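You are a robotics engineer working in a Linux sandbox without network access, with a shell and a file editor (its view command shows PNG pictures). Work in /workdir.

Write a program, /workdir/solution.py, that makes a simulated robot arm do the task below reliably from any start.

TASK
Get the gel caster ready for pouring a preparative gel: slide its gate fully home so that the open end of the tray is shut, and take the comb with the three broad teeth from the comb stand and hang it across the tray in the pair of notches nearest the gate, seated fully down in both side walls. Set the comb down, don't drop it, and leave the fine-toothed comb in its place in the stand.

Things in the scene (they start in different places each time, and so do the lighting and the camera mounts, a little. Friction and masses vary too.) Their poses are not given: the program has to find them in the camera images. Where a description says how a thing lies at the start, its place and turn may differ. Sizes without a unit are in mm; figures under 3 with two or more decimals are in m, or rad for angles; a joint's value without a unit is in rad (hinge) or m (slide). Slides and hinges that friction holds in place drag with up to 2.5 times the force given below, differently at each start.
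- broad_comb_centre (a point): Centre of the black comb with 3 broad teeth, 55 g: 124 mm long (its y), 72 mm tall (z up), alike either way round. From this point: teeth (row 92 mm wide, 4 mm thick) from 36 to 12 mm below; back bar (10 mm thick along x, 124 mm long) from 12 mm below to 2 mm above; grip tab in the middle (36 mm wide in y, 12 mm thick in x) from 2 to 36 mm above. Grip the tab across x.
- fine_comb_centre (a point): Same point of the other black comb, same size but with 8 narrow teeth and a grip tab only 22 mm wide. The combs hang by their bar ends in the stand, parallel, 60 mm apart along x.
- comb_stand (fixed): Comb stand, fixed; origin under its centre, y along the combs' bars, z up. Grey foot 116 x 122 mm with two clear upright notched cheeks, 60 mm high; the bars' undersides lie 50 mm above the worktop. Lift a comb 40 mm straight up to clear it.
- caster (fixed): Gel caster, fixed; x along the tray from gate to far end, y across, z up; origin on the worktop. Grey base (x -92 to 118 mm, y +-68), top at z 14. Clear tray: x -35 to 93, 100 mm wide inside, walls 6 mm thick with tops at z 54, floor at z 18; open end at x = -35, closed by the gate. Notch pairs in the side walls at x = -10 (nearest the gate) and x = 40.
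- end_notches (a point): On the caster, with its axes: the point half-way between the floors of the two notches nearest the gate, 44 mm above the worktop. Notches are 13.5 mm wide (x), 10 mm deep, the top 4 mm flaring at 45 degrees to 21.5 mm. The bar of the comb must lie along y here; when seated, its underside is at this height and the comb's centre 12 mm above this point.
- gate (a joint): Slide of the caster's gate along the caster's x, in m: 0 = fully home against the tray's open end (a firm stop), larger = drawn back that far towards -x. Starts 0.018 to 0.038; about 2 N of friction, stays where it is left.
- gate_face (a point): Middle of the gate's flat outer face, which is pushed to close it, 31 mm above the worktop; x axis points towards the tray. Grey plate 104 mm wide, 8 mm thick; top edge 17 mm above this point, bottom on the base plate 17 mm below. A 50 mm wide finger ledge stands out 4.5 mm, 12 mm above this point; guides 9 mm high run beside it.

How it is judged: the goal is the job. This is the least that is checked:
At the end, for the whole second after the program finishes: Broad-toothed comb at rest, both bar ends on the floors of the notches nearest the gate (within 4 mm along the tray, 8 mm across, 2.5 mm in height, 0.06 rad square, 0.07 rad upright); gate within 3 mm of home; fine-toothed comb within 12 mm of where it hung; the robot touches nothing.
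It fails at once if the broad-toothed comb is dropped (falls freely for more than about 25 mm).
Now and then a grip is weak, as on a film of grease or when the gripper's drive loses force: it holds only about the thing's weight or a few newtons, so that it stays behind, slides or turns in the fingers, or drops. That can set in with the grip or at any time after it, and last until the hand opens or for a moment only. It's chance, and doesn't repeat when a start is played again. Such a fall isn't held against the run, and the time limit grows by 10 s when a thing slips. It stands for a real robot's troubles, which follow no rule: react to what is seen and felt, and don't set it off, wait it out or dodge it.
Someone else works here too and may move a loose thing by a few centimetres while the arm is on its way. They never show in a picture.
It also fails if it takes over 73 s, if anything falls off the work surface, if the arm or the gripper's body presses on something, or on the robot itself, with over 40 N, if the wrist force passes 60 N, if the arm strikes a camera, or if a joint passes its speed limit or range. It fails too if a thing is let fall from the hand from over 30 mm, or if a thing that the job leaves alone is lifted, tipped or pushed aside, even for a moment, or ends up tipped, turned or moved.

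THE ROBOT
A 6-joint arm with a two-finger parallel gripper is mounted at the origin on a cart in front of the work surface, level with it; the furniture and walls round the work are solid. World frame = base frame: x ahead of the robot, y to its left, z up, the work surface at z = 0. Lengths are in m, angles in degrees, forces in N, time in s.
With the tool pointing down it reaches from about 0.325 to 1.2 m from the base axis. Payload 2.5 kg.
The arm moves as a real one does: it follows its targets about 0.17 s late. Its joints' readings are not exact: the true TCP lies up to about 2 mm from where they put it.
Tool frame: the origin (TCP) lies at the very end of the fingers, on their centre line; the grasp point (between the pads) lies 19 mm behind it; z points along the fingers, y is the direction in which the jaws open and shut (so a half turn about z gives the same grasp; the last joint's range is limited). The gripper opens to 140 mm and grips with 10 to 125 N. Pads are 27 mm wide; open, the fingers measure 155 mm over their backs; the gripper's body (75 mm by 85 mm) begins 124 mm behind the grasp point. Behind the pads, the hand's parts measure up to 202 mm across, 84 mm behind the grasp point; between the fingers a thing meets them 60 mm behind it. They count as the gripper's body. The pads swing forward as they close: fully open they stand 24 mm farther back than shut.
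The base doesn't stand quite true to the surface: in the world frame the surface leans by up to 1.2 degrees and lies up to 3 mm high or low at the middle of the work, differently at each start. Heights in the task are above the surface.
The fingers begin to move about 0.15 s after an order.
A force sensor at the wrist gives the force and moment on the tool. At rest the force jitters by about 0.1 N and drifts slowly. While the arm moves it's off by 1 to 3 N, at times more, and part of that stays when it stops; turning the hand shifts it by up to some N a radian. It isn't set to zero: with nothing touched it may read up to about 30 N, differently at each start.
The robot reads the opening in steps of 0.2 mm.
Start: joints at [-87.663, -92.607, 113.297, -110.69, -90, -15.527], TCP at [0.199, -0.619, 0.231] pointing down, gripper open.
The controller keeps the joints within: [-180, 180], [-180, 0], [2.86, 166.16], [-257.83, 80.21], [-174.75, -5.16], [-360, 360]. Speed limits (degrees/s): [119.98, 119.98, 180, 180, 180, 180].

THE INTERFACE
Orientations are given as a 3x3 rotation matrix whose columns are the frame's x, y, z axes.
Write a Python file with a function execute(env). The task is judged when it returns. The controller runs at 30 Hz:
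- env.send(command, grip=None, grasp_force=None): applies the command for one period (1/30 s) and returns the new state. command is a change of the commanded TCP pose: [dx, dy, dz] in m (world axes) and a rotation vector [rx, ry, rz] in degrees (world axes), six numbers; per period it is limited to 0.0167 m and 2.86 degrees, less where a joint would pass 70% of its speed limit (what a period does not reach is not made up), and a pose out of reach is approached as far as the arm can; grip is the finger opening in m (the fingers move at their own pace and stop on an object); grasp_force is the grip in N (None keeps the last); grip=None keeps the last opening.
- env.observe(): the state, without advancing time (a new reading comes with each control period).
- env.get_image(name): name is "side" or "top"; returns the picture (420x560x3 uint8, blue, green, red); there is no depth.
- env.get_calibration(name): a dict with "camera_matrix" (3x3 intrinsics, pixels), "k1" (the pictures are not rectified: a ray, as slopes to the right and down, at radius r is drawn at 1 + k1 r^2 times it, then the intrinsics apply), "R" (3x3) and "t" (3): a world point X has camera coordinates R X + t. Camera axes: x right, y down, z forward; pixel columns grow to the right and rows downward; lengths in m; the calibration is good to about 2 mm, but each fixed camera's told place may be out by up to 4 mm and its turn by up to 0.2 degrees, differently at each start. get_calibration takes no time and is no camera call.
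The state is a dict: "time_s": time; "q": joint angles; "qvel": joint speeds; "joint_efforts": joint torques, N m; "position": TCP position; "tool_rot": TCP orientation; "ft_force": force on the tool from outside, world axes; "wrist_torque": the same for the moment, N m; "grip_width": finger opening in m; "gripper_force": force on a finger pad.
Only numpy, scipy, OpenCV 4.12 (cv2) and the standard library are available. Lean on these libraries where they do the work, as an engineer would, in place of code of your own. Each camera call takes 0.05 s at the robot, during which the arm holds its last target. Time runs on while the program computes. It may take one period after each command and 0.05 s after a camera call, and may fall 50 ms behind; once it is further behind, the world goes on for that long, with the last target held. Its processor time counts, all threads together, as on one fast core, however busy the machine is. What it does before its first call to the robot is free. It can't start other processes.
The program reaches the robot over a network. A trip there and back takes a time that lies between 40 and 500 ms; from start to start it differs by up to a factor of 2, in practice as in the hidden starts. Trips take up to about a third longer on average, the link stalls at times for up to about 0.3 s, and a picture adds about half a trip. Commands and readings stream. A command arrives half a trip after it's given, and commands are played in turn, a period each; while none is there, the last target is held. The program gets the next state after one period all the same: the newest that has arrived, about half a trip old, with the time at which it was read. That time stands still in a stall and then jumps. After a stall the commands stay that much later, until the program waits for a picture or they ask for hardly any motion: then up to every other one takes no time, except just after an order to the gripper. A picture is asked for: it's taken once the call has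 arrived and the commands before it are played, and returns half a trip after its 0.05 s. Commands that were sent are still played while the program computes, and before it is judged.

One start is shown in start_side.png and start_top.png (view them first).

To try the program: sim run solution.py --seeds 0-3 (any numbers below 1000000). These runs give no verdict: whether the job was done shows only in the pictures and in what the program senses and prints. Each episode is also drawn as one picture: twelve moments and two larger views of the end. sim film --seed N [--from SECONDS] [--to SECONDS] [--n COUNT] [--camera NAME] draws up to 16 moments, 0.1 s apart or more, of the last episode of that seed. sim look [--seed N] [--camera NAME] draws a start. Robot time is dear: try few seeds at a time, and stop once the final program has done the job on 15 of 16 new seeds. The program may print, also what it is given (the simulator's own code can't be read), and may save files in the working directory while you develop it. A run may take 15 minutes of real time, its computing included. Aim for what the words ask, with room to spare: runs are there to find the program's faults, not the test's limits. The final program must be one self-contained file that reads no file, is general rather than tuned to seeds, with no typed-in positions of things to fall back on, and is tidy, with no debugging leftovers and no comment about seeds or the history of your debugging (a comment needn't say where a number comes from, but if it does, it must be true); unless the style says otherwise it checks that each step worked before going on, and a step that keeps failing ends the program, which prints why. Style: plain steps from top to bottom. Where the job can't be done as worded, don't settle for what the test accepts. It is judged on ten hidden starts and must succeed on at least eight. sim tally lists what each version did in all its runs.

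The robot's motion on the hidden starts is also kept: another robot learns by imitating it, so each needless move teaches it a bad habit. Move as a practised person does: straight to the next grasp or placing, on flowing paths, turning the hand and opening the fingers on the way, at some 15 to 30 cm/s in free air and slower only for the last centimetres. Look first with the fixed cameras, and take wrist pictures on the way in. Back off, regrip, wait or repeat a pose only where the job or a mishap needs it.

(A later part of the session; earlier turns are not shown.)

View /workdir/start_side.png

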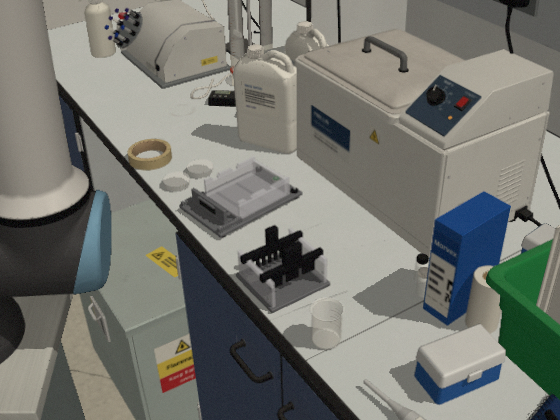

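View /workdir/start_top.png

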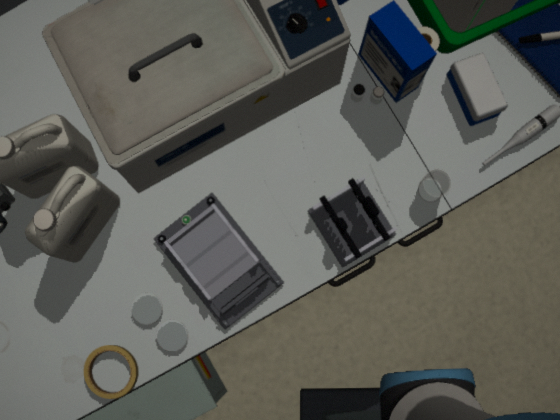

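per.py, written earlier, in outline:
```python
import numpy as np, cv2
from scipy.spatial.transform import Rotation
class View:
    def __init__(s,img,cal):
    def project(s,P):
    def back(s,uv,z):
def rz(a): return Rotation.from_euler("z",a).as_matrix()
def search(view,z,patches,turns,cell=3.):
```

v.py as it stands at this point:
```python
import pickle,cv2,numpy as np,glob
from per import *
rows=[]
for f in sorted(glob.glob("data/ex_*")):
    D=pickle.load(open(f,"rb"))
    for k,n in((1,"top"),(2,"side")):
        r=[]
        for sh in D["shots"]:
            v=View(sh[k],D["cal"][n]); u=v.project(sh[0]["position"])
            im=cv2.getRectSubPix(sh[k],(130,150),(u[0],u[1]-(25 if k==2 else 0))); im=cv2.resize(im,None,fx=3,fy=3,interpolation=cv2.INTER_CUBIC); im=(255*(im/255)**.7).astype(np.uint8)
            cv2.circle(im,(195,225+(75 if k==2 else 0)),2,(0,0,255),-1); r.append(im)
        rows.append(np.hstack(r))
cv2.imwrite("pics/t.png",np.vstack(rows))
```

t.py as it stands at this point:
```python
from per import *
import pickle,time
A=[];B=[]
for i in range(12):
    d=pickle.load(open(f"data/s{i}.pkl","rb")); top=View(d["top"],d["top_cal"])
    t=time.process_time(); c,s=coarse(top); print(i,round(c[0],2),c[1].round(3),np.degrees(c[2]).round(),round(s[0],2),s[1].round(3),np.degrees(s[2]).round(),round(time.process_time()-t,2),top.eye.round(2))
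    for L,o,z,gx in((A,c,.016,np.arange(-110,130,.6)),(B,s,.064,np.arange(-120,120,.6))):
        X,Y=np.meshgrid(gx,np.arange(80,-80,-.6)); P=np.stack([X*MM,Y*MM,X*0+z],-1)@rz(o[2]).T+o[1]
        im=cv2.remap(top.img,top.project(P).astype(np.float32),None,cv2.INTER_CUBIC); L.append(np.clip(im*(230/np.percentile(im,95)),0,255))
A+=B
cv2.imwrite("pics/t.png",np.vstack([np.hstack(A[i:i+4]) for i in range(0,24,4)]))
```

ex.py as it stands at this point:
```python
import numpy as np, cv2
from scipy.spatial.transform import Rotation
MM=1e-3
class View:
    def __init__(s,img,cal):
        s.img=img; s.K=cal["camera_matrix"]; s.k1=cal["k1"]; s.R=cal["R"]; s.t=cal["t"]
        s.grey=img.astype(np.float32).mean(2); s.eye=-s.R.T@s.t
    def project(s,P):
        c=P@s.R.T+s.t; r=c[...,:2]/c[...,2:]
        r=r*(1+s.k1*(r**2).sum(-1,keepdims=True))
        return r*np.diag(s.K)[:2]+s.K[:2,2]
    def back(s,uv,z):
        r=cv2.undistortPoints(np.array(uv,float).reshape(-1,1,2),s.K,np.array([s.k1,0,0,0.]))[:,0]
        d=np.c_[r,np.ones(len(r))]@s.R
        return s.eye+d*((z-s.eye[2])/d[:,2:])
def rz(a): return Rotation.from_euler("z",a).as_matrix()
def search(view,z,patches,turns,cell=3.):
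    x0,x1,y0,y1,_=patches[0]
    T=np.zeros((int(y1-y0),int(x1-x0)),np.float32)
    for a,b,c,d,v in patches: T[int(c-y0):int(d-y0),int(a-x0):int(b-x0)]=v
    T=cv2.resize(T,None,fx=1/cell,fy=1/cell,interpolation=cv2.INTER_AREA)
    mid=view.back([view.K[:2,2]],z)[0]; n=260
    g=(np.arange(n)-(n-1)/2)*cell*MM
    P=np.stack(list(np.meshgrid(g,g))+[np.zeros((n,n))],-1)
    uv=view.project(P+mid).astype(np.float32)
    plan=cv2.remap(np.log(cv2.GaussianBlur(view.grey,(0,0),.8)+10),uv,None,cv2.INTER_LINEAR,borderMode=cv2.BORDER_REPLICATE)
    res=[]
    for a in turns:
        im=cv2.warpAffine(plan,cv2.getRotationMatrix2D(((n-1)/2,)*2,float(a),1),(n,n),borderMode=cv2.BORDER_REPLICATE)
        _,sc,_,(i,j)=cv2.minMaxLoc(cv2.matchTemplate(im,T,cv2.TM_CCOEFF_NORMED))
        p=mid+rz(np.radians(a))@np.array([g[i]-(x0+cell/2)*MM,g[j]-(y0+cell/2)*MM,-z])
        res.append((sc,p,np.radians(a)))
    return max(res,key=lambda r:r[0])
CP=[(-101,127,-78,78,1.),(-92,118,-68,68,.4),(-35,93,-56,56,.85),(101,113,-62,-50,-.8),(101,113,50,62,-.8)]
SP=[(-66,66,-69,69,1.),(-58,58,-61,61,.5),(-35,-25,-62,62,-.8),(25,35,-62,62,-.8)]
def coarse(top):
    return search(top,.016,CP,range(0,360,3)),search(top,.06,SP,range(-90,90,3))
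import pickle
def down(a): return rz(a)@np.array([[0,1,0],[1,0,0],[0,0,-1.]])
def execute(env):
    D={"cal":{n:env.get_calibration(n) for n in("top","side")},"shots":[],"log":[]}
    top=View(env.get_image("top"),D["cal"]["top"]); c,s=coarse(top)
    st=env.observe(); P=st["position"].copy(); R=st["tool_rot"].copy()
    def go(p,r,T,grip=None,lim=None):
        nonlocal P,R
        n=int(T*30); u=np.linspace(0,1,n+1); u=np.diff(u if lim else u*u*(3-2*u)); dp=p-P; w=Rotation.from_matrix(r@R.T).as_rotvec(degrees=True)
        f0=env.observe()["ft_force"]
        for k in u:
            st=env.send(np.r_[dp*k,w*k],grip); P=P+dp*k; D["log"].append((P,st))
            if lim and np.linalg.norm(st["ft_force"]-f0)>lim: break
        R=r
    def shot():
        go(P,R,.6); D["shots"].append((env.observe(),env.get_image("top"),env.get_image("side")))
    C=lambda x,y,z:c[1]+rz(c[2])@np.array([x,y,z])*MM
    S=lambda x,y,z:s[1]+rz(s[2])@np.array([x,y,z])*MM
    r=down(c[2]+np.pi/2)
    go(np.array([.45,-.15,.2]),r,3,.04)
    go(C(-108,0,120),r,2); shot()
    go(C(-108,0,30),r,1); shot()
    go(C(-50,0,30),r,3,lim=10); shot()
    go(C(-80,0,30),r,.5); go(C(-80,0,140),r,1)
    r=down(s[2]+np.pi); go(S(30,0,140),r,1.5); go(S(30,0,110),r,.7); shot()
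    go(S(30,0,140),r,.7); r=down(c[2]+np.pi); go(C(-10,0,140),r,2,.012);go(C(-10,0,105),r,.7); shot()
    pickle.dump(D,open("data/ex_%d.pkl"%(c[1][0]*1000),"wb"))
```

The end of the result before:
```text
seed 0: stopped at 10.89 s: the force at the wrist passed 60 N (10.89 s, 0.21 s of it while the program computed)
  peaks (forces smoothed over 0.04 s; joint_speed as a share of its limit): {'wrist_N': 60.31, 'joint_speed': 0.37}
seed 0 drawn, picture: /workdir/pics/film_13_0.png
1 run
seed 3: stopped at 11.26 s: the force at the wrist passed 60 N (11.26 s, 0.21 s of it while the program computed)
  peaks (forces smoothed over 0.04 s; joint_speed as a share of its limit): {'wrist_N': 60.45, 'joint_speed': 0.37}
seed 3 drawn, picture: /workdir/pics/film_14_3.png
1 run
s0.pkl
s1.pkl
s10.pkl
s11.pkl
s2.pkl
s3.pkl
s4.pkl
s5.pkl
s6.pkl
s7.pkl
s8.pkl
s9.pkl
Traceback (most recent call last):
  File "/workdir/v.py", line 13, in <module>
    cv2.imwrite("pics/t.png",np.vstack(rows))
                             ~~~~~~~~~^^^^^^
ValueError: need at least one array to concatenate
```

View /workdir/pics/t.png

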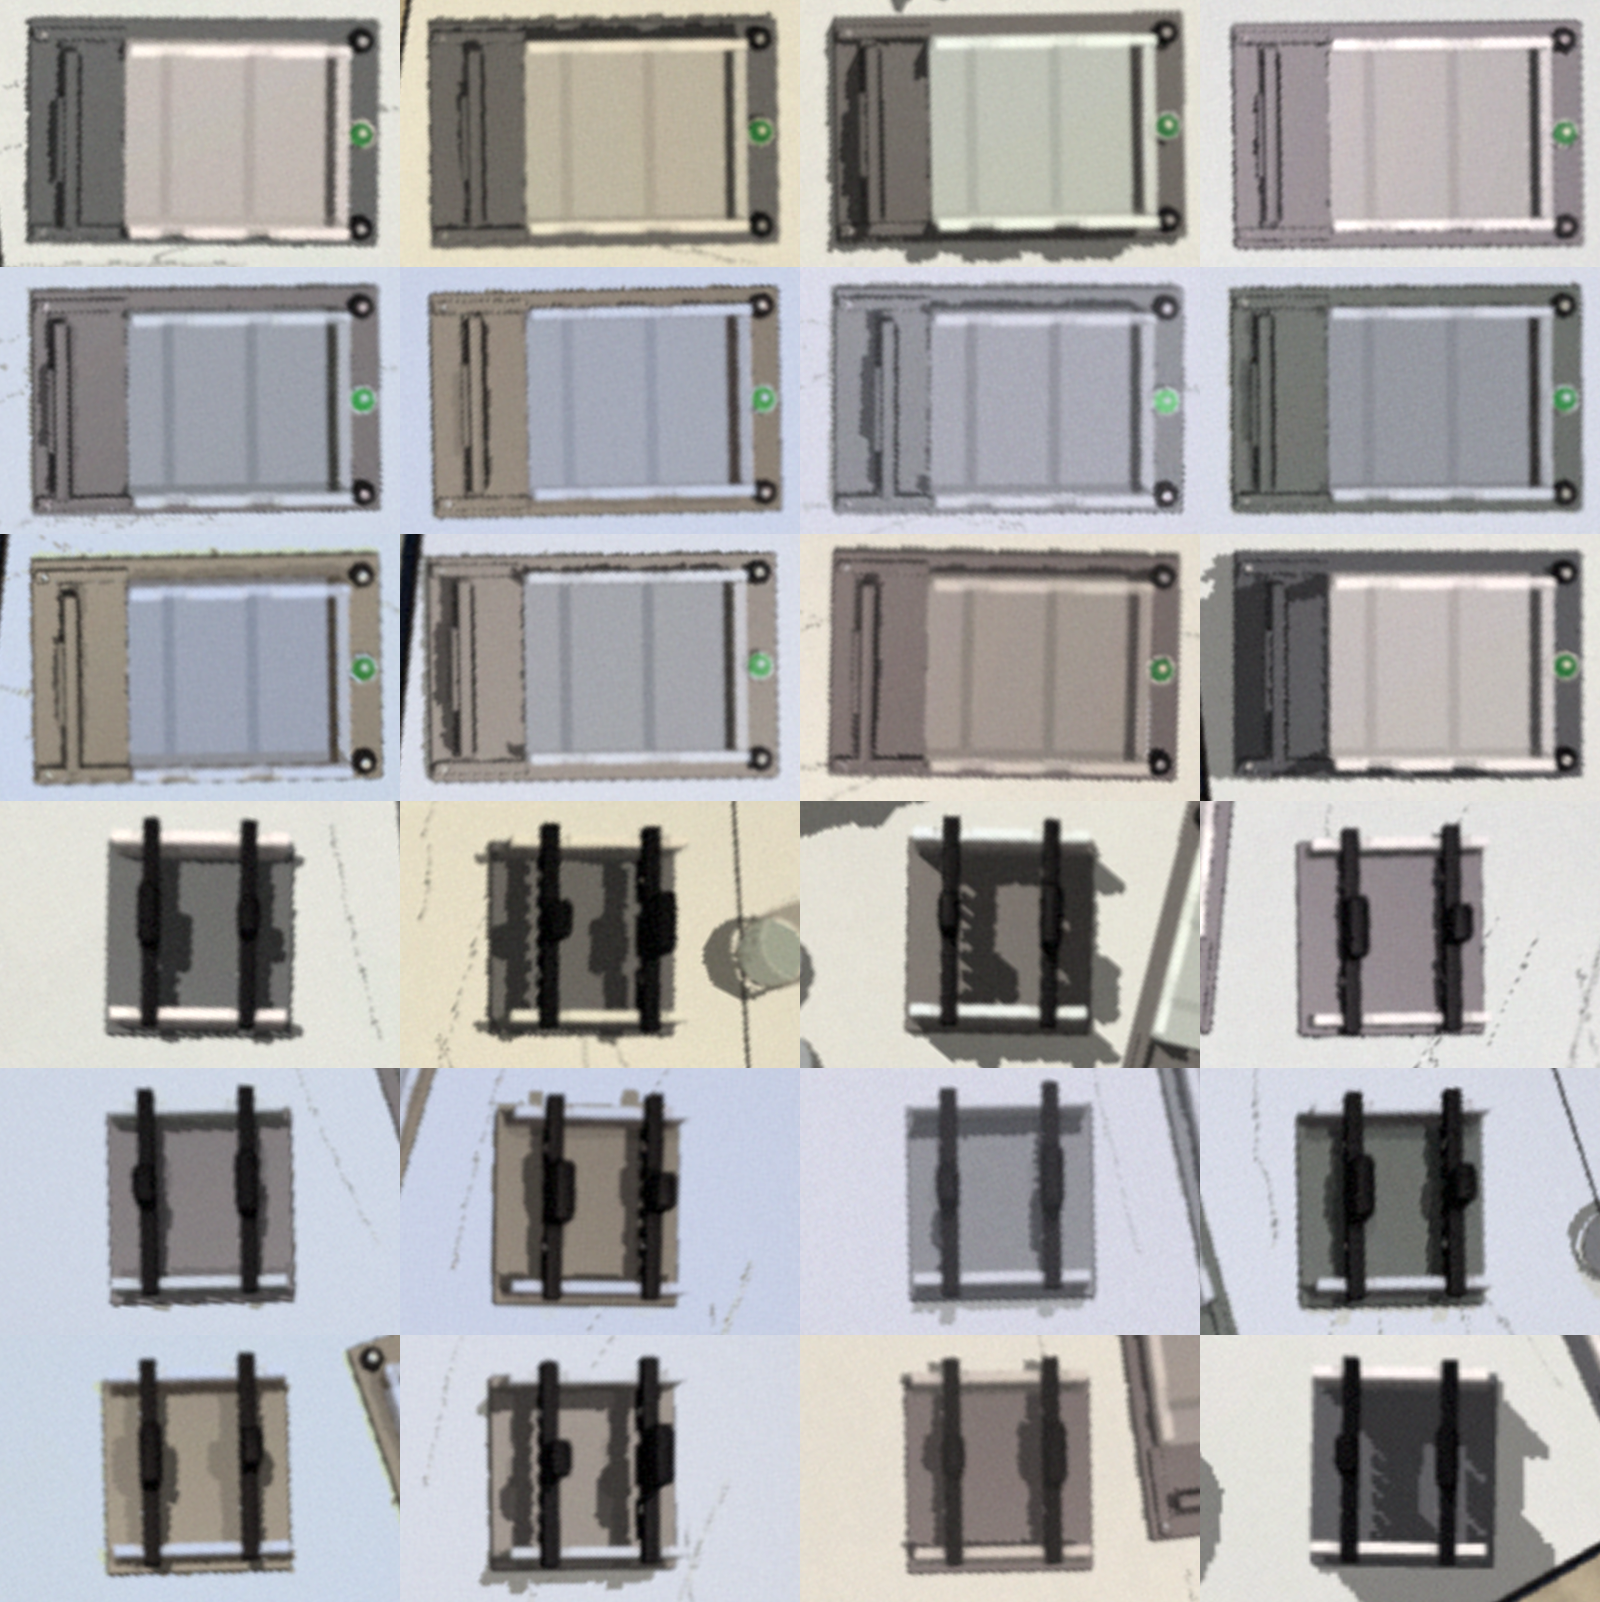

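```bash
cd /workdir; python3 - <<'E'
s=open("ex.py").read()
s=s.replace("go(C(-50,0,30),r,3,lim=10); shot()","go(C(-72,0,30),r,1.5); go(C(-52,0,30),r,4,lim=10); go(env.observe()['position'],r,.1); shot()")
s=s.replace('env.get_image("side")))\n','env.get_image("side")));D["c"]=c;pickle.dump(D,open("data/ex_%d.pkl"%(c[1][0]*1000),"wb"))\n')
open("ex.py","w").write(s)
E
sim run ex.py --seeds 0;  cat > l.py <<'E'
import pickle,glob
from per import *
np.set_printoptions(suppress=True,precision=2,linewidth=150)
for f in sorted(glob.glob("data/ex_*")):
    D=pickle.load(open(f,"rb")); c=D["c"]; R=rz(c[2])
    for P,s in D["log"][200:390:3]: print(round(s["time_s"],2),(P-c[1])@R*1e3,(s["position"]-c[1])@R*1e3,s["ft_force"]@R,s["wrist_torque"]@R,s["grip_width"])
E
python3 l.py
```

```text
seed 0: ran (22.73 s, 0.2 s of it while the program computed)
  peaks (forces smoothed over 0.04 s; joint_speed as a share of its limit): {'wrist_N': 29.44, 'joint_speed': 0.47}
seed 0 drawn, picture: /workdir/pics/film_15_0.png
1 run
7.34 [-108.    0.   30.] [-108.02    0.02   37.1 ] [  7.84   2.07 -13.13] [ 0.23 -0.28  0.06] 0.040075
7.45 [-108.    0.   30.] [-108.1     0.04   32.26] [  7.3    3.11 -13.03] [ 0.23 -0.27  0.07] 0.040075
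7.54 [-108.    0.   30.] [-108.09    0.05   30.71] [  7.59   2.91 -12.84] [ 0.23 -0.29  0.06] 0.040075
7.65 [-108.    0.   30.] [-108.03    0.05   30.16] [  7.29   2.67 -12.74] [ 0.22 -0.28  0.06] 0.040075
7.75 [-108.    0.   30.] [-108.02    0.02   30.03] [  7.35   2.8  -12.74] [ 0.22 -0.29  0.06] 0.040075
7.85 [-108.    0.   30.] [-107.99    0.01   30.01] [  7.4    2.73 -12.72] [ 0.23 -0.28  0.06] 0.040075
8.28 [-107.54    0.     30.  ] [-108.03    0.02   29.96] [  7.53   2.75 -12.71] [ 0.23 -0.28  0.05] 0.040075
8.38 [-106.25    0.     30.  ] [-107.96    0.01   29.98] [  7.37   2.66 -12.83] [ 0.22 -0.28  0.07] 0.040075
8.47 [-104.26    0.     30.  ] [-107.56    0.     29.97] [  7.13   2.7  -12.54] [ 0.22 -0.27  0.06] 0.040075
8.57 [-101.69    0.     30.  ] [-106.61    0.01   29.99] [  7.37   2.58 -12.89] [ 0.24 -0.27  0.07] 0.040075
8.68 [-98.67   0.    30.  ] [-104.8     0.04   29.96] [  7.1    2.45 -12.96] [ 0.22 -0.26  0.05] 0.040075
8.78 [-95.33   0.    30.  ] [-102.47    0.01   29.99] [  7.83   2.31 -12.74] [ 0.23 -0.27  0.06] 0.040075
8.88 [-91.8   0.   30. ] [-99.67   0.02  29.99] [  7.02   2.7  -13.14] [ 0.22 -0.27  0.07] 0.040075
8.97 [-88.2   0.   30. ] [-96.77  -0.    29.97] [  6.63   2.26 -12.22] [ 0.21 -0.26  0.06] 0.040075
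9.07 [-84.67   0.    30.  ] [-93.46   0.01  29.97] [  3.32   2.4  -10.13] [0.15 0.88 0.04] 0.040075
9.17 [-81.33   0.    30.  ] [-90.02  -0.02  29.96] [ 3.77  2.41 -9.86] [0.18 0.91 0.03] 0.040075
9.28 [-78.31   0.    30.  ] [-86.2   -0.03  29.96] [ 3.79  2.4  -9.41] [0.12 0.9  0.03] 0.040075
9.38 [-75.74   0.    30.  ] [-82.82  -0.06  29.98] [ 3.79  2.28 -9.64] [0.09 0.88 0.05] 0.040075
9.45 [-73.75   0.    30.  ] [-80.46  -0.04  29.97] [ 3.81  2.24 -9.42] [0.06 0.89 0.04] 0.040075
9.57 [-72.46   0.    30.  ] [-77.01  -0.07  29.98] [ 4.15  1.98 -9.81] [0.03 0.85 0.04] 0.040075
9.68 [-72.   0.  30.] [-75.21  -0.09  29.98] [ 3.79  1.61 -9.33] [-0.02  0.86  0.03] 0.040075
9.78 [-71.5   0.   30. ] [-73.77  -0.07  29.98] [ 3.89  1.91 -9.69] [-0.04  0.85  0.03] 0.040075
9.88 [-71.  -0.  30.] [-72.71  -0.09  29.98] [ 3.85  1.99 -9.61] [-0.04  0.84  0.03] 0.040075
9.97 [-70.5  -0.   30. ] [-72.02  -0.09  29.98] [ 3.6   1.99 -9.61] [-0.07  0.85  0.04] 0.040075
10.07 [-70.  -0.  30.] [-71.43  -0.07  29.98] [ 3.8   1.97 -9.6 ] [-0.09  0.85  0.02] 0.040075
10.18 [-69.5  -0.   30. ] [-70.9   -0.09  29.99] [ 3.96  1.94 -9.58] [-0.09  0.83  0.03] 0.040075
10.27 [-69.  -0.  30.] [-70.43  -0.11  29.99] [ 3.74  1.82 -9.79] [-0.09  0.85  0.02] 0.040075
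10.38 [-68.5  -0.   30. ] [-69.9   -0.11  30.  ] [ 3.85  1.62 -9.63] [-0.11  0.85  0.02] 0.040075
10.47 [-68.  -0.  30.] [-69.41  -0.09  29.99] [ 3.98  1.66 -9.5 ] [-0.11  0.84  0.03] 0.040075
10.57 [-67.5  -0.   30. ] [-68.89  -0.11  30.01] [ 3.77  1.7  -9.49] [-0.11  0.84  0.03] 0.040075
10.68 [-67.  -0.  30.] [-68.39  -0.09  30.  ] [ 3.9   1.6  -9.34] [-0.13  0.85  0.03] 0.040075
10.78 [-66.5  -0.   30. ] [-67.9   -0.11  29.99] [ 3.68  1.62 -9.53] [-0.15  0.84  0.03] 0.040075
10.88 [-66.  -0.  30.] [-67.39  -0.11  30.  ] [ 3.79  1.61 -9.57] [-0.14  0.85  0.02] 0.040075
10.97 [-65.5  -0.   30. ] [-66.88  -0.12  30.02] [ 3.85  1.48 -9.64] [-0.15  0.85  0.01] 0.040075
11.07 [-65.  -0.  30.] [-66.4   -0.11  30.  ] [ 3.86  1.68 -9.89] [-0.15  0.85  0.02] 0.040075
11.18 [-64.5  -0.   30. ] [-65.9   -0.1   29.98] [ 3.58  1.74 -9.86] [-0.16  0.85  0.02] 0.040075
11.27 [-64.  -0.  30.] [-65.43  -0.14  30.01] [ 3.72  1.63 -9.63] [-0.17  0.85  0.03] 0.040075
11.38 [-63.5  -0.   30. ] [-65.16  -0.09  29.91] [-3.9   1.68 -3.32] [-0.05  3.39  0.06] 0.040075
11.47 [-64.67  -0.06  29.91] [-65.03  -0.12  29.81] [-10.02   2.02   2.25] [0.09 5.49 0.1 ] 0.040075
11.57 [-65.14  -0.08  29.87] [-64.89  -0.06  29.72] [-15.42   2.4    7.85] [0.22 7.31 0.13] 0.040075
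11.68 [-65.14  -0.08  29.87] [-65.08  -0.21  29.81] [-8.11  2.13  2.52] [0.16 4.78 0.1 ] 0.040075
11.77 [-65.14  -0.08  29.87] [-65.26  -0.18  29.87] [-2.28  2.01 -2.9 ] [0.06 2.86 0.06] 0.040075
11.88 [-65.14  -0.08  29.87] [-65.31  -0.2   29.88] [ 0.33  1.97 -5.63] [-0.01  1.99  0.04] 0.040075
11.97 [-65.14  -0.08  29.87] [-65.36  -0.21  29.87] [ 0.92  2.15 -5.93] [0.02 1.82 0.05] 0.040075
12.07 [-65.14  -0.08  29.87] [-65.34  -0.19  29.88] [ 1.14  2.17 -6.05] [0.02 1.76 0.05] 0.040075
12.51 [-65.86  -0.08  29.88] [-65.31  -0.2   29.9 ] [ 1.24  2.13 -6.16] [0.01 1.73 0.04] 0.040075
12.61 [-68.99  -0.06  29.91] [-65.37  -0.2   29.88] [ 1.89  2.19 -6.51] [0.03 1.51 0.04] 0.040075
12.71 [-73.31  -0.04  29.94] [-65.96  -0.13  29.9 ] [  7.44   2.51 -12.57] [ 0.23 -0.32  0.06] 0.040075
12.81 [-77.39  -0.01  29.98] [-68.34  -0.08  29.88] [  7.46   2.97 -12.7 ] [ 0.23 -0.3   0.05] 0.040075
12.91 [-79.81  -0.    30.  ] [-71.76  -0.04  29.92] [  7.31   2.55 -12.92] [ 0.23 -0.29  0.06] 0.040075
13.01 [-80.    0.   31.4] [-75.47  -0.02  29.96] [  7.14   2.12 -12.67] [ 0.21 -0.26  0.06] 0.040075
13.11 [-80.     0.    38.15] [-78.24   0.01  30.  ] [  7.28   2.93 -12.91] [ 0.24 -0.25  0.05] 0.040075
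13.21 [-80.     0.    49.29] [-79.53   0.08  31.3 ] [  7.28   2.46 -13.21] [ 0.22 -0.26  0.06] 0.040075
13.31 [-80.     0.    63.52] [-80.     0.09  36.19] [  7.38   2.48 -13.68] [ 0.23 -0.27  0.08] 0.040075
13.41 [-80.     0.    79.51] [-80.05   0.08  45.24] [  7.85   2.71 -13.52] [ 0.23 -0.28  0.07] 0.040075
13.5 [-80.     0.    95.93] [-80.     0.02  56.57] [  7.01   3.22 -13.43] [ 0.21 -0.28  0.06] 0.040075
13.61 [-80.     0.   111.48] [-79.88  -0.08  72.54] [  7.16   2.96 -13.52] [ 0.24 -0.28  0.05] 0.040075
13.71 [-80.     0.   124.83] [-79.79  -0.11  88.36] [  6.62   2.93 -12.91] [ 0.22 -0.28  0.07] 0.040075
13.81 [-80.     0.   134.65] [-79.71  -0.15 103.95] [  6.32   2.38 -12.14] [ 0.24 -0.29  0.06] 0.040075
13.9 [-80.     0.   139.64] [-79.68  -0.16 116.91] [  6.39   2.34 -12.08] [ 0.23 -0.27  0.06] 0.040075
14.01 [-79.36   0.97 140.  ] [-79.69  -0.15 129.09] [  6.93   2.63 -11.34] [ 0.22 -0.28  0.08] 0.040075
14.11 [-76.16   5.8  140.  ] [-79.67  -0.13 136.01] [  7.32   2.65 -11.51] [ 0.21 -0.26  0.06] 0.040075
14.21 [-70.64  14.12 140.  ] [-79.14   0.9  138.78] [  7.18   2.13 -12.27] [ 0.15 -0.24  0.06] 0.040075
14.31 [-63.19  25.36 140.  ] [-76.85   4.48 139.64] [  6.89   2.5  -12.31] [ 0.15 -0.22  0.06] 0.040075
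```

```bash
cd /workdir; sim run ex.py --seeds 3; python3 v.py
```

View /workdir/pics/t.png

View /workdir/pics/film_15_0.png

```text
seed 3: ran (24.37 s, 0.23 s of it while the program computed)
  peaks (forces smoothed over 0.04 s; joint_speed as a share of its limit): {'wrist_N': 31.14, 'joint_speed': 0.37}
seed 3 drawn, picture: /workdir/pics/film_16_3.png
1 run
```

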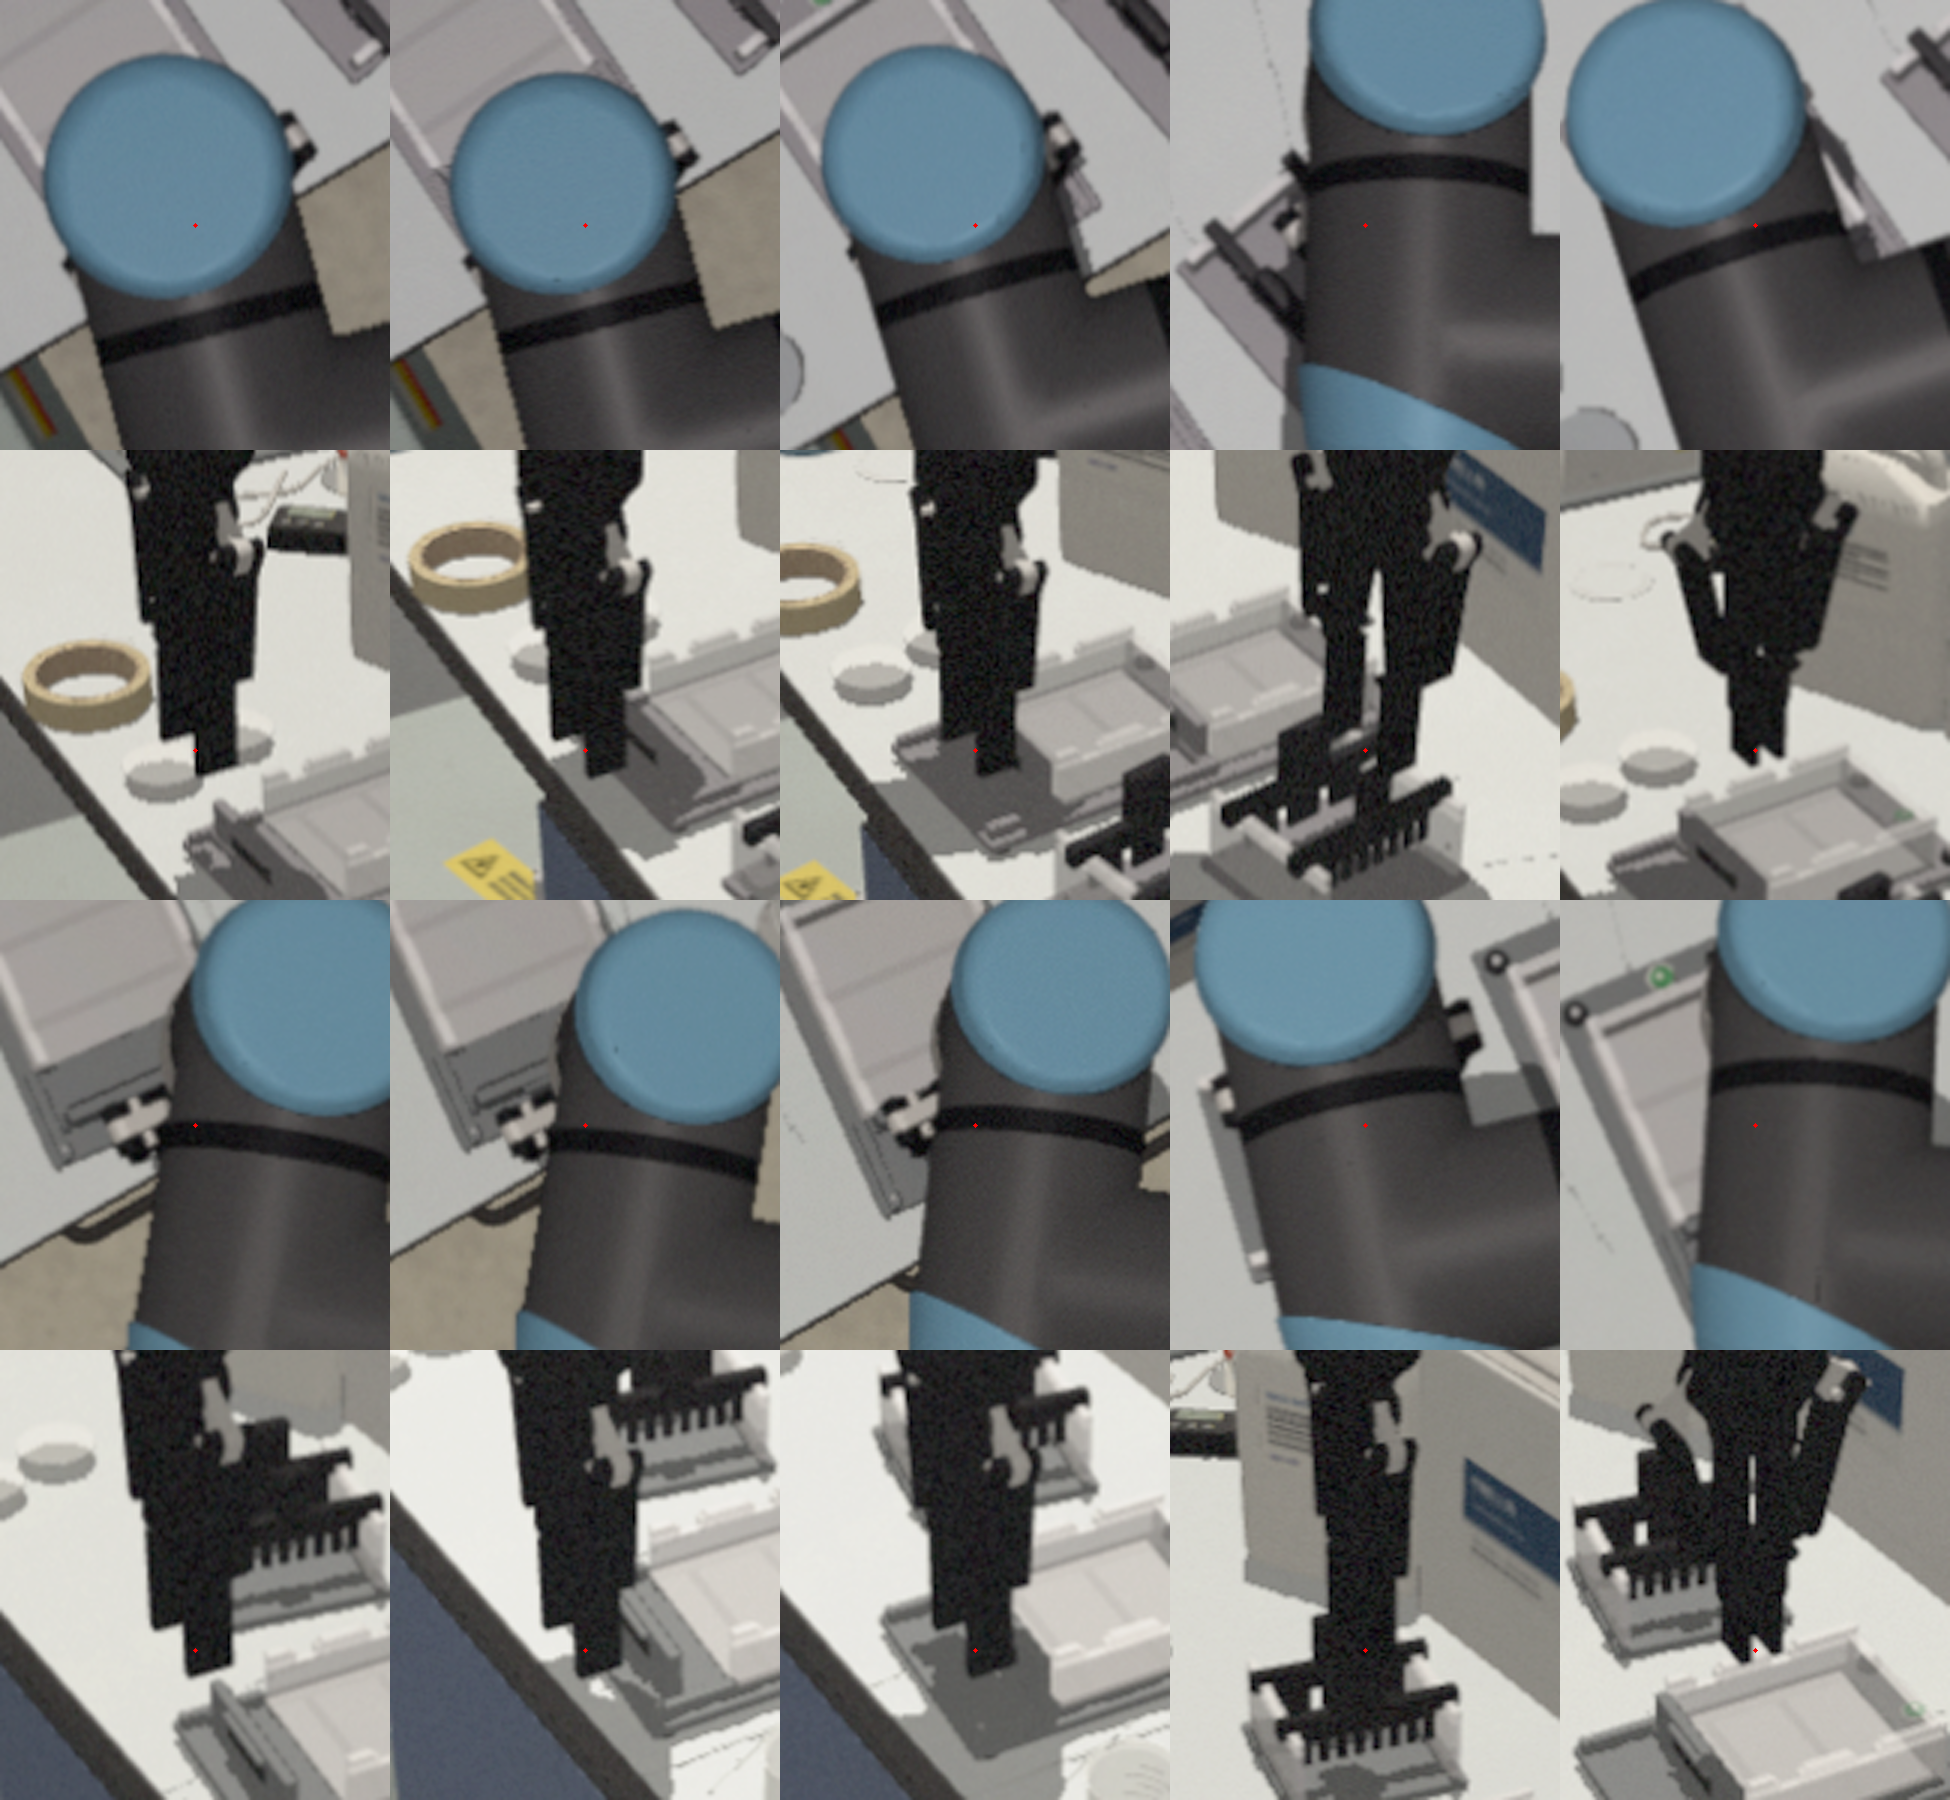

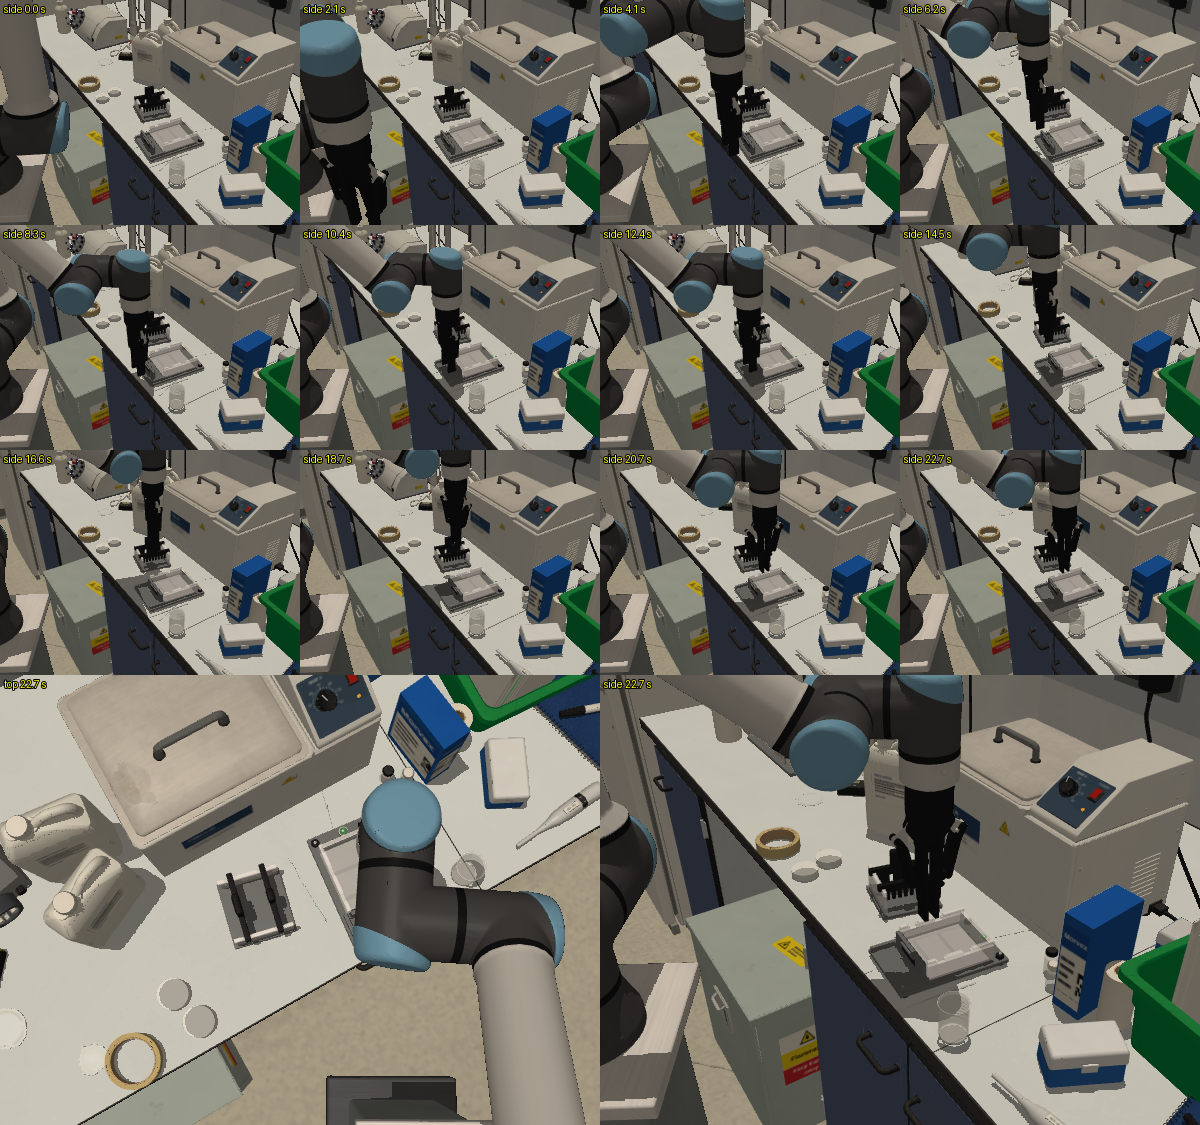

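```bash
cd /workdir; cat > p2.py <<'E'
from per import *
from scipy.optimize import least_squares
from scipy.ndimage import map_coordinates
from itertools import product
def pose(p=(0,0,0),r=(0,0,0)):
    T=np.eye(4); T[:3,:3]=cv2.Rodrigues(np.radians(np.array(r,float)))[0]; T[:3,3]=p; return T
def apply(T,P): return P@T[:3,:3].T+T[:3,3]
def unit(v): return v/np.linalg.norm(v,axis=-1,keepdims=True)
class V(View):
    def __init__(s,img,cal):
        super().__init__(img,dict(cal,t=cal["t"]*1e3))
    def sample(s,uv): return map_coordinates(s.grey,[uv[...,1],uv[...,0]],order=1,mode="nearest")
def comb(tab,n,w):
    return np.array([[(-5,-62,-12),(5,62,2)],[(-6,-tab/2,2),(6,tab/2,36)]]+[[(-2,y,-36),(2,y+w,-12)] for y in np.linspace(-46,46-w,n)],float)
BROAD=comb(36,3,26);FINE=comb(22,8,6)
def covers(view,T,boxes,P):
    I=np.linalg.inv(T); e=apply(I,view.eye); d=apply(I,P)-e
    t=(boxes-e)/d[:,None,None]
    return (t.min(2).max(2)<t.max(2).min(2)).any(1)
def outline(view,T,boxes,others=()):
    e=apply(np.linalg.inv(T),view.eye); P=[];N=[];D=[]
    for b in boxes:
        front=np.array([e<b[0],e>b[1]])
        for k,i,j in product(range(3),(0,1),(0,1)):
            u,v=(k+1)%3,(k+2)%3
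            if front[i,u]==front[j,v]: continue
            n=max(1,int((b[1,k]-b[0,k])/3)); p=np.zeros((n,3)); p[:,u]=b[i,u];p[:,v]=b[j,v];p[:,k]=np.linspace(*b[:,k],2*n+1)[1::2]
            o=unit(np.cross(np.eye(3)[k],p[0]-e)); o*=np.sign(o@(p[0]-b.mean(0)))
            P+=[(q,np.eye(3)[k],o) for q in p]
    E=np.array(P); out=apply(T,E[:,0]+2.5*E[:,2])
    return E[~np.any([covers(view,*o,out) for o in[(T,boxes),*others]],0)]
def line(a,b,o):
    a,b=np.array(a,float),np.array(b,float); return [(p,unit(b-a),o) for p in np.linspace(a,b,int(np.linalg.norm(b-a)/4))]
def ring(c,r,n=24):
    return [(c+r*rz(a)[:,0],rz(a)[:,1],rz(a)[:,0]) for a in np.arange(n)*2*np.pi/n]
def normals(view,T,E):
    uv=view.project(apply(T,E[:,0])); t=view.project(apply(T,E[:,0]+E[:,1]))-uv; o=view.project(apply(T,E[:,0]+E[:,2]))-uv
    n=unit(t[:,::-1]*[1,-1]); return uv,n*np.sign((n*o).sum(1))[:,None]
def match(view,T,E,reach):
    uv,n=normals(view,T,E); s=np.arange(-reach,reach+.01,.1)
    p=uv[:,None]+s[:,None]*n[:,None]; a=view.sample(p-.7*n[:,None]); b=view.sample(p+.7*n[:,None])
    g=b-a; rel=g/(a+b+20)
    peak=np.zeros_like(g,bool); peak[:,1:-1]=(g[:,1:-1]>=g[:,:-2])&(g[:,1:-1]>g[:,2:])
    q=np.tanh(np.maximum(rel,0)/.1)*peak; k=(q*np.exp(-.5*(s/reach)**2)).argmax(1); r=np.arange(len(E))
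    return p[r,k],n,q[r,k],s[k]
def fit(vs,T,free,reaches=(4,2.5,1.5)):
    free=list(free)
    for reach in reaches:
        M=[(v,E,*match(v,T,E,reach)) for v,E in vs]
        def mv(x):
            d=np.zeros(6); d[free]=x; return T@pose(d[:3],d[3:])
        def res(x):
            U=mv(x); return np.concatenate([((v.project(apply(U,E[:,0]))-p)*n).sum(1)*np.sqrt(w) for v,E,p,n,w,_ in M]+[.02*x])
        T=mv(least_squares(res,np.zeros(len(free)),loss="cauchy",f_scale=reach/5,xtol=1e-3,ftol=1e-4).x)
    return T
E
cat > t.py <<'E'
from p2 import *
import pickle,time
np.set_printoptions(suppress=True,precision=2,linewidth=170)
X,Y,Z=np.eye(3)
parts=dict(bx0=line((-92,-60,14),(-92,60,14),-X),bx1=line((118,-60,14),(118,60,14),X),by0=line((-85,-68,14),(110,-68,14),-Y),by1=line((-85,68,14),(110,68,14),Y),
 f0=line((-35,-46,18),(-35,46,18),X),f1=line((87,-42,18),(87,42,18),-X),s0=line((-12.5,-42,18),(-12.5,42,18),-X),s1=line((-7.5,-42,18),(-7.5,42,18),X),s2=line((37.5,-42,18),(37.5,42,18),-X),s3=line((42.5,-42,18),(42.5,42,18),X),
 k0=ring(np.array((107,56,20)),7.5),k1=ring(np.array((107,-56,20)),7.5))
E=np.array(sum(parts.values(),[]))
A=[];S=[];Cb=[];Cf=[];out=[]
def rect(v,T,P): 
    im=cv2.remap(v.img,v.project(apply(T,P)).astype(np.float32),None,cv2.INTER_CUBIC); return np.clip(im*(230/np.percentile(im,95)),0,255)
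print(list(parts))
for i in range(12):
    d=pickle.load(open(f"data/s{i}.pkl","rb")); c,s=coarse(View(d["top"],d["top_cal"])); top=V(d["top"],d["top_cal"]); side=V(d["side"],d["side_cal"])
    T=fit([(top,E)],pose(c[1]*1e3,(0,0,np.degrees(c[2]))),(0,1,5))
    print(i,np.array([np.median(match(top,T,np.array(e),1.5)[3])*1.75 for e in parts.values()]),*[(np.linalg.inv(T)@fit([(top,np.array(parts[k]))],T,(0,1),(1.5,)))[:2,3] for k in("k0","k1")])
    x,y=np.meshgrid(np.arange(-100,125,.25),np.arange(75,-75,-.25)); A.append(rect(top,T,np.stack([x,y,x*0+18],-1))); S.append((side,T))
    St=pose(s[1]*1e3,(0,0,np.degrees(s[2]))); H=[]
    for sg in(1,-1):
        Ts=[St@pose((30*sg*k,0,62)) for k in(1,-1)]
        Ts=[fit([(top,outline(top,t,m))],t,(0,1,5)) for t,m in zip(Ts,(BROAD,FINE))]
        st=np.mean([match(top,t,outline(top,t,m),1)[2].mean() for t,m in zip(Ts,(BROAD,FINE))])
        Es=[outline(side,Ts[0],BROAD,[(Ts[1],FINE)]),outline(side,Ts[1],FINE,[(Ts[0],BROAD)])]
        Us=[fit([(side,e)],t,(1,2),(6,4,2.5,1.5)) for e,t in zip(Es,Ts)]
        H.append((np.concatenate([match(side,u,e,1)[2] for u,e in zip(Us,Es)]).mean(),st,Ts,Us))
    H.sort(key=lambda h:-h[0]); _,_,Ts,Us=H[0]
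    print("     ",np.array([h[:2] for h in H]).ravel(),[(np.linalg.inv(t)@u)[1:3,3] for t,u in zip(Ts,Us)],(np.linalg.inv(Ts[0])@Ts[1])[:2,3],np.degrees((np.linalg.inv(Ts[0])@Ts[1])[1,0]).round(2))
    y,z=np.meshgrid(np.arange(-75,75,1/6),np.arange(45,-45,-1/6))
    for L,u in zip((Cb,Cf),Us): L.append(rect(side,u,np.stack([y*0,y,z],-1)))
    out.append((T,Ts,Us))
    dz=Us[0][:3,3]-Ts[0][:3,3]; x,y=np.meshgrid(np.arange(-100,125,.25),np.arange(75,-75,-.25)); S[-1]=rect(side,pose(dz)@T,np.stack([x,y,x*0+18],-1))
pickle.dump(out,open("data/fits.pk","wb"))
cv2.imwrite("pics/t.png",np.vstack([np.hstack([np.mean(A,0),np.mean(S,0)]),np.hstack([np.mean(Cb,0),np.mean(Cf,0)])]).astype(np.uint8))
E
python3 t.py
```

View /workdir/pics/t.png

```text
['bx0', 'bx1', 'by0', 'by1', 'f0', 'f1', 's0', 's1', 's2', 's3', 'k0', 'k1']
0 [0.96 0.79 0.44 0.53 1.05 0.7  0.53 1.05 0.35 1.23 0.35 0.  ] [-0.74 -0.29] [ 0.06 -0.26]
      [0.76 0.84 0.52 0.8 ] [array([-4.62,  4.21]), array([0.98, 5.84])] [58.36 -5.2 ] -0.18
1 [-0.17  0.    0.18  1.75  1.05  1.4   0.53  1.4   0.7   1.23  0.09  0.26] [-0.54 -0.32] [-1.04 -0.1 ]
      [0.67 0.86 0.48 0.74] [array([  8.23, -12.49]), array([ -5.1 , -12.11])] [-60.92   2.32] -0.25
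2 [-2.62  0.35 -0.17  0.    0.18  1.58  1.23  0.53  1.23  0.7   0.18 -0.09] [-0.51 -0.29] [-0.24  0.11]
      [0.74 0.85 0.51 0.82] [array([-0.98,  5.98]), array([-2.84,  4.19])] [-60.1    3.92] 0.31
3 [0.18 0.88 0.18 0.35 1.4  0.7  0.53 1.23 0.88 0.88 0.   0.  ] [-0.29 -0.22] [-0.07  0.03]
      [0.77 0.73 0.63 0.6 ] [array([ 6.99, -8.68]), array([ 3.27, -4.82])] [62.26  3.24] 0.82
4 [0.18 0.26 0.35 0.53 1.4  1.4  0.53 1.58 0.53 0.88 0.35 0.18] [-0.87 -0.36] [-0.78  0.04]
      [0.82 0.69 0.41 0.74] [array([6.95, 1.44]), array([-1.11, -0.08])] [-60.26   7.65] 0.02
5 [ 0.26  0.53  0.18  0.35  1.23  1.23  0.7   1.05  0.7   1.05  0.   -0.35] [-0.37 -0.21] [-0.65  0.04]
      [0.59 0.9  0.56 0.77] [array([ 0.78, -1.25]), array([-1.16,  0.16])] [59.8   0.79] -0.12
6 [0.7  1.14 0.53 1.66 1.93 0.7  0.18 1.75 0.35 1.58 0.44 0.35] [0.06 0.03] [-0.01  0.11]
      [0.68 0.71 0.52 0.73] [array([-5.48,  5.45]), array([2.92, 3.33])] [-61.04   2.08] 0.29
7 [0.35 1.23 0.35 0.35 1.4  0.7  1.05 1.58 0.53 0.88 0.   0.  ] [-0.09 -0.15] [-0.17 -0.41]
      [0.8  0.92 0.53 0.76] [array([-4.59,  0.38]), array([-4.58,  0.37])] [60.09  0.95] 0.33
8 [0.09 0.7  0.96 0.7  1.58 1.05 0.53 1.58 0.53 1.4  0.09 0.61] [-0.57 -0.26] [-0.76  0.34]
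      [0.81 0.76 0.5  0.81] [array([ 2.43, -6.17]), array([-2.51, -5.4 ])] [59.5   7.76] 0.09
9 [ 0.96  0.96  0.44  0.7   2.1   0.88  0.    1.75  0.53  1.58 -0.17 -0.35] [-0.38 -0.27] [-0.35  0.04]
      [0.61 0.8  0.48 0.8 ] [array([-11.21,   6.3 ]), array([-14.51,   6.27])] [-60.35   1.48] 0.36
10 [-0.17  0.    0.53  1.05  0.7   1.23  0.53  1.4   0.88  0.88  0.53 -0.17] [-1.17 -0.4 ] [-0.91  0.21]
      [0.75 0.79 0.39 0.76] [array([-2.7 ,  6.68]), array([2.11, 5.93])] [-59.61  -4.94] -0.2
11 [ 0.   -0.17  0.88  0.44  0.53  1.4   0.7   1.23  1.23  0.88  0.35 -0.17] [-1.02 -0.2 ] [0.27 0.08]
      [0.79 0.87 0.36 0.86] [array([ 6.89, -0.12]), array([ 3.91, -0.93])] [-59.2    3.54] 0.01
```

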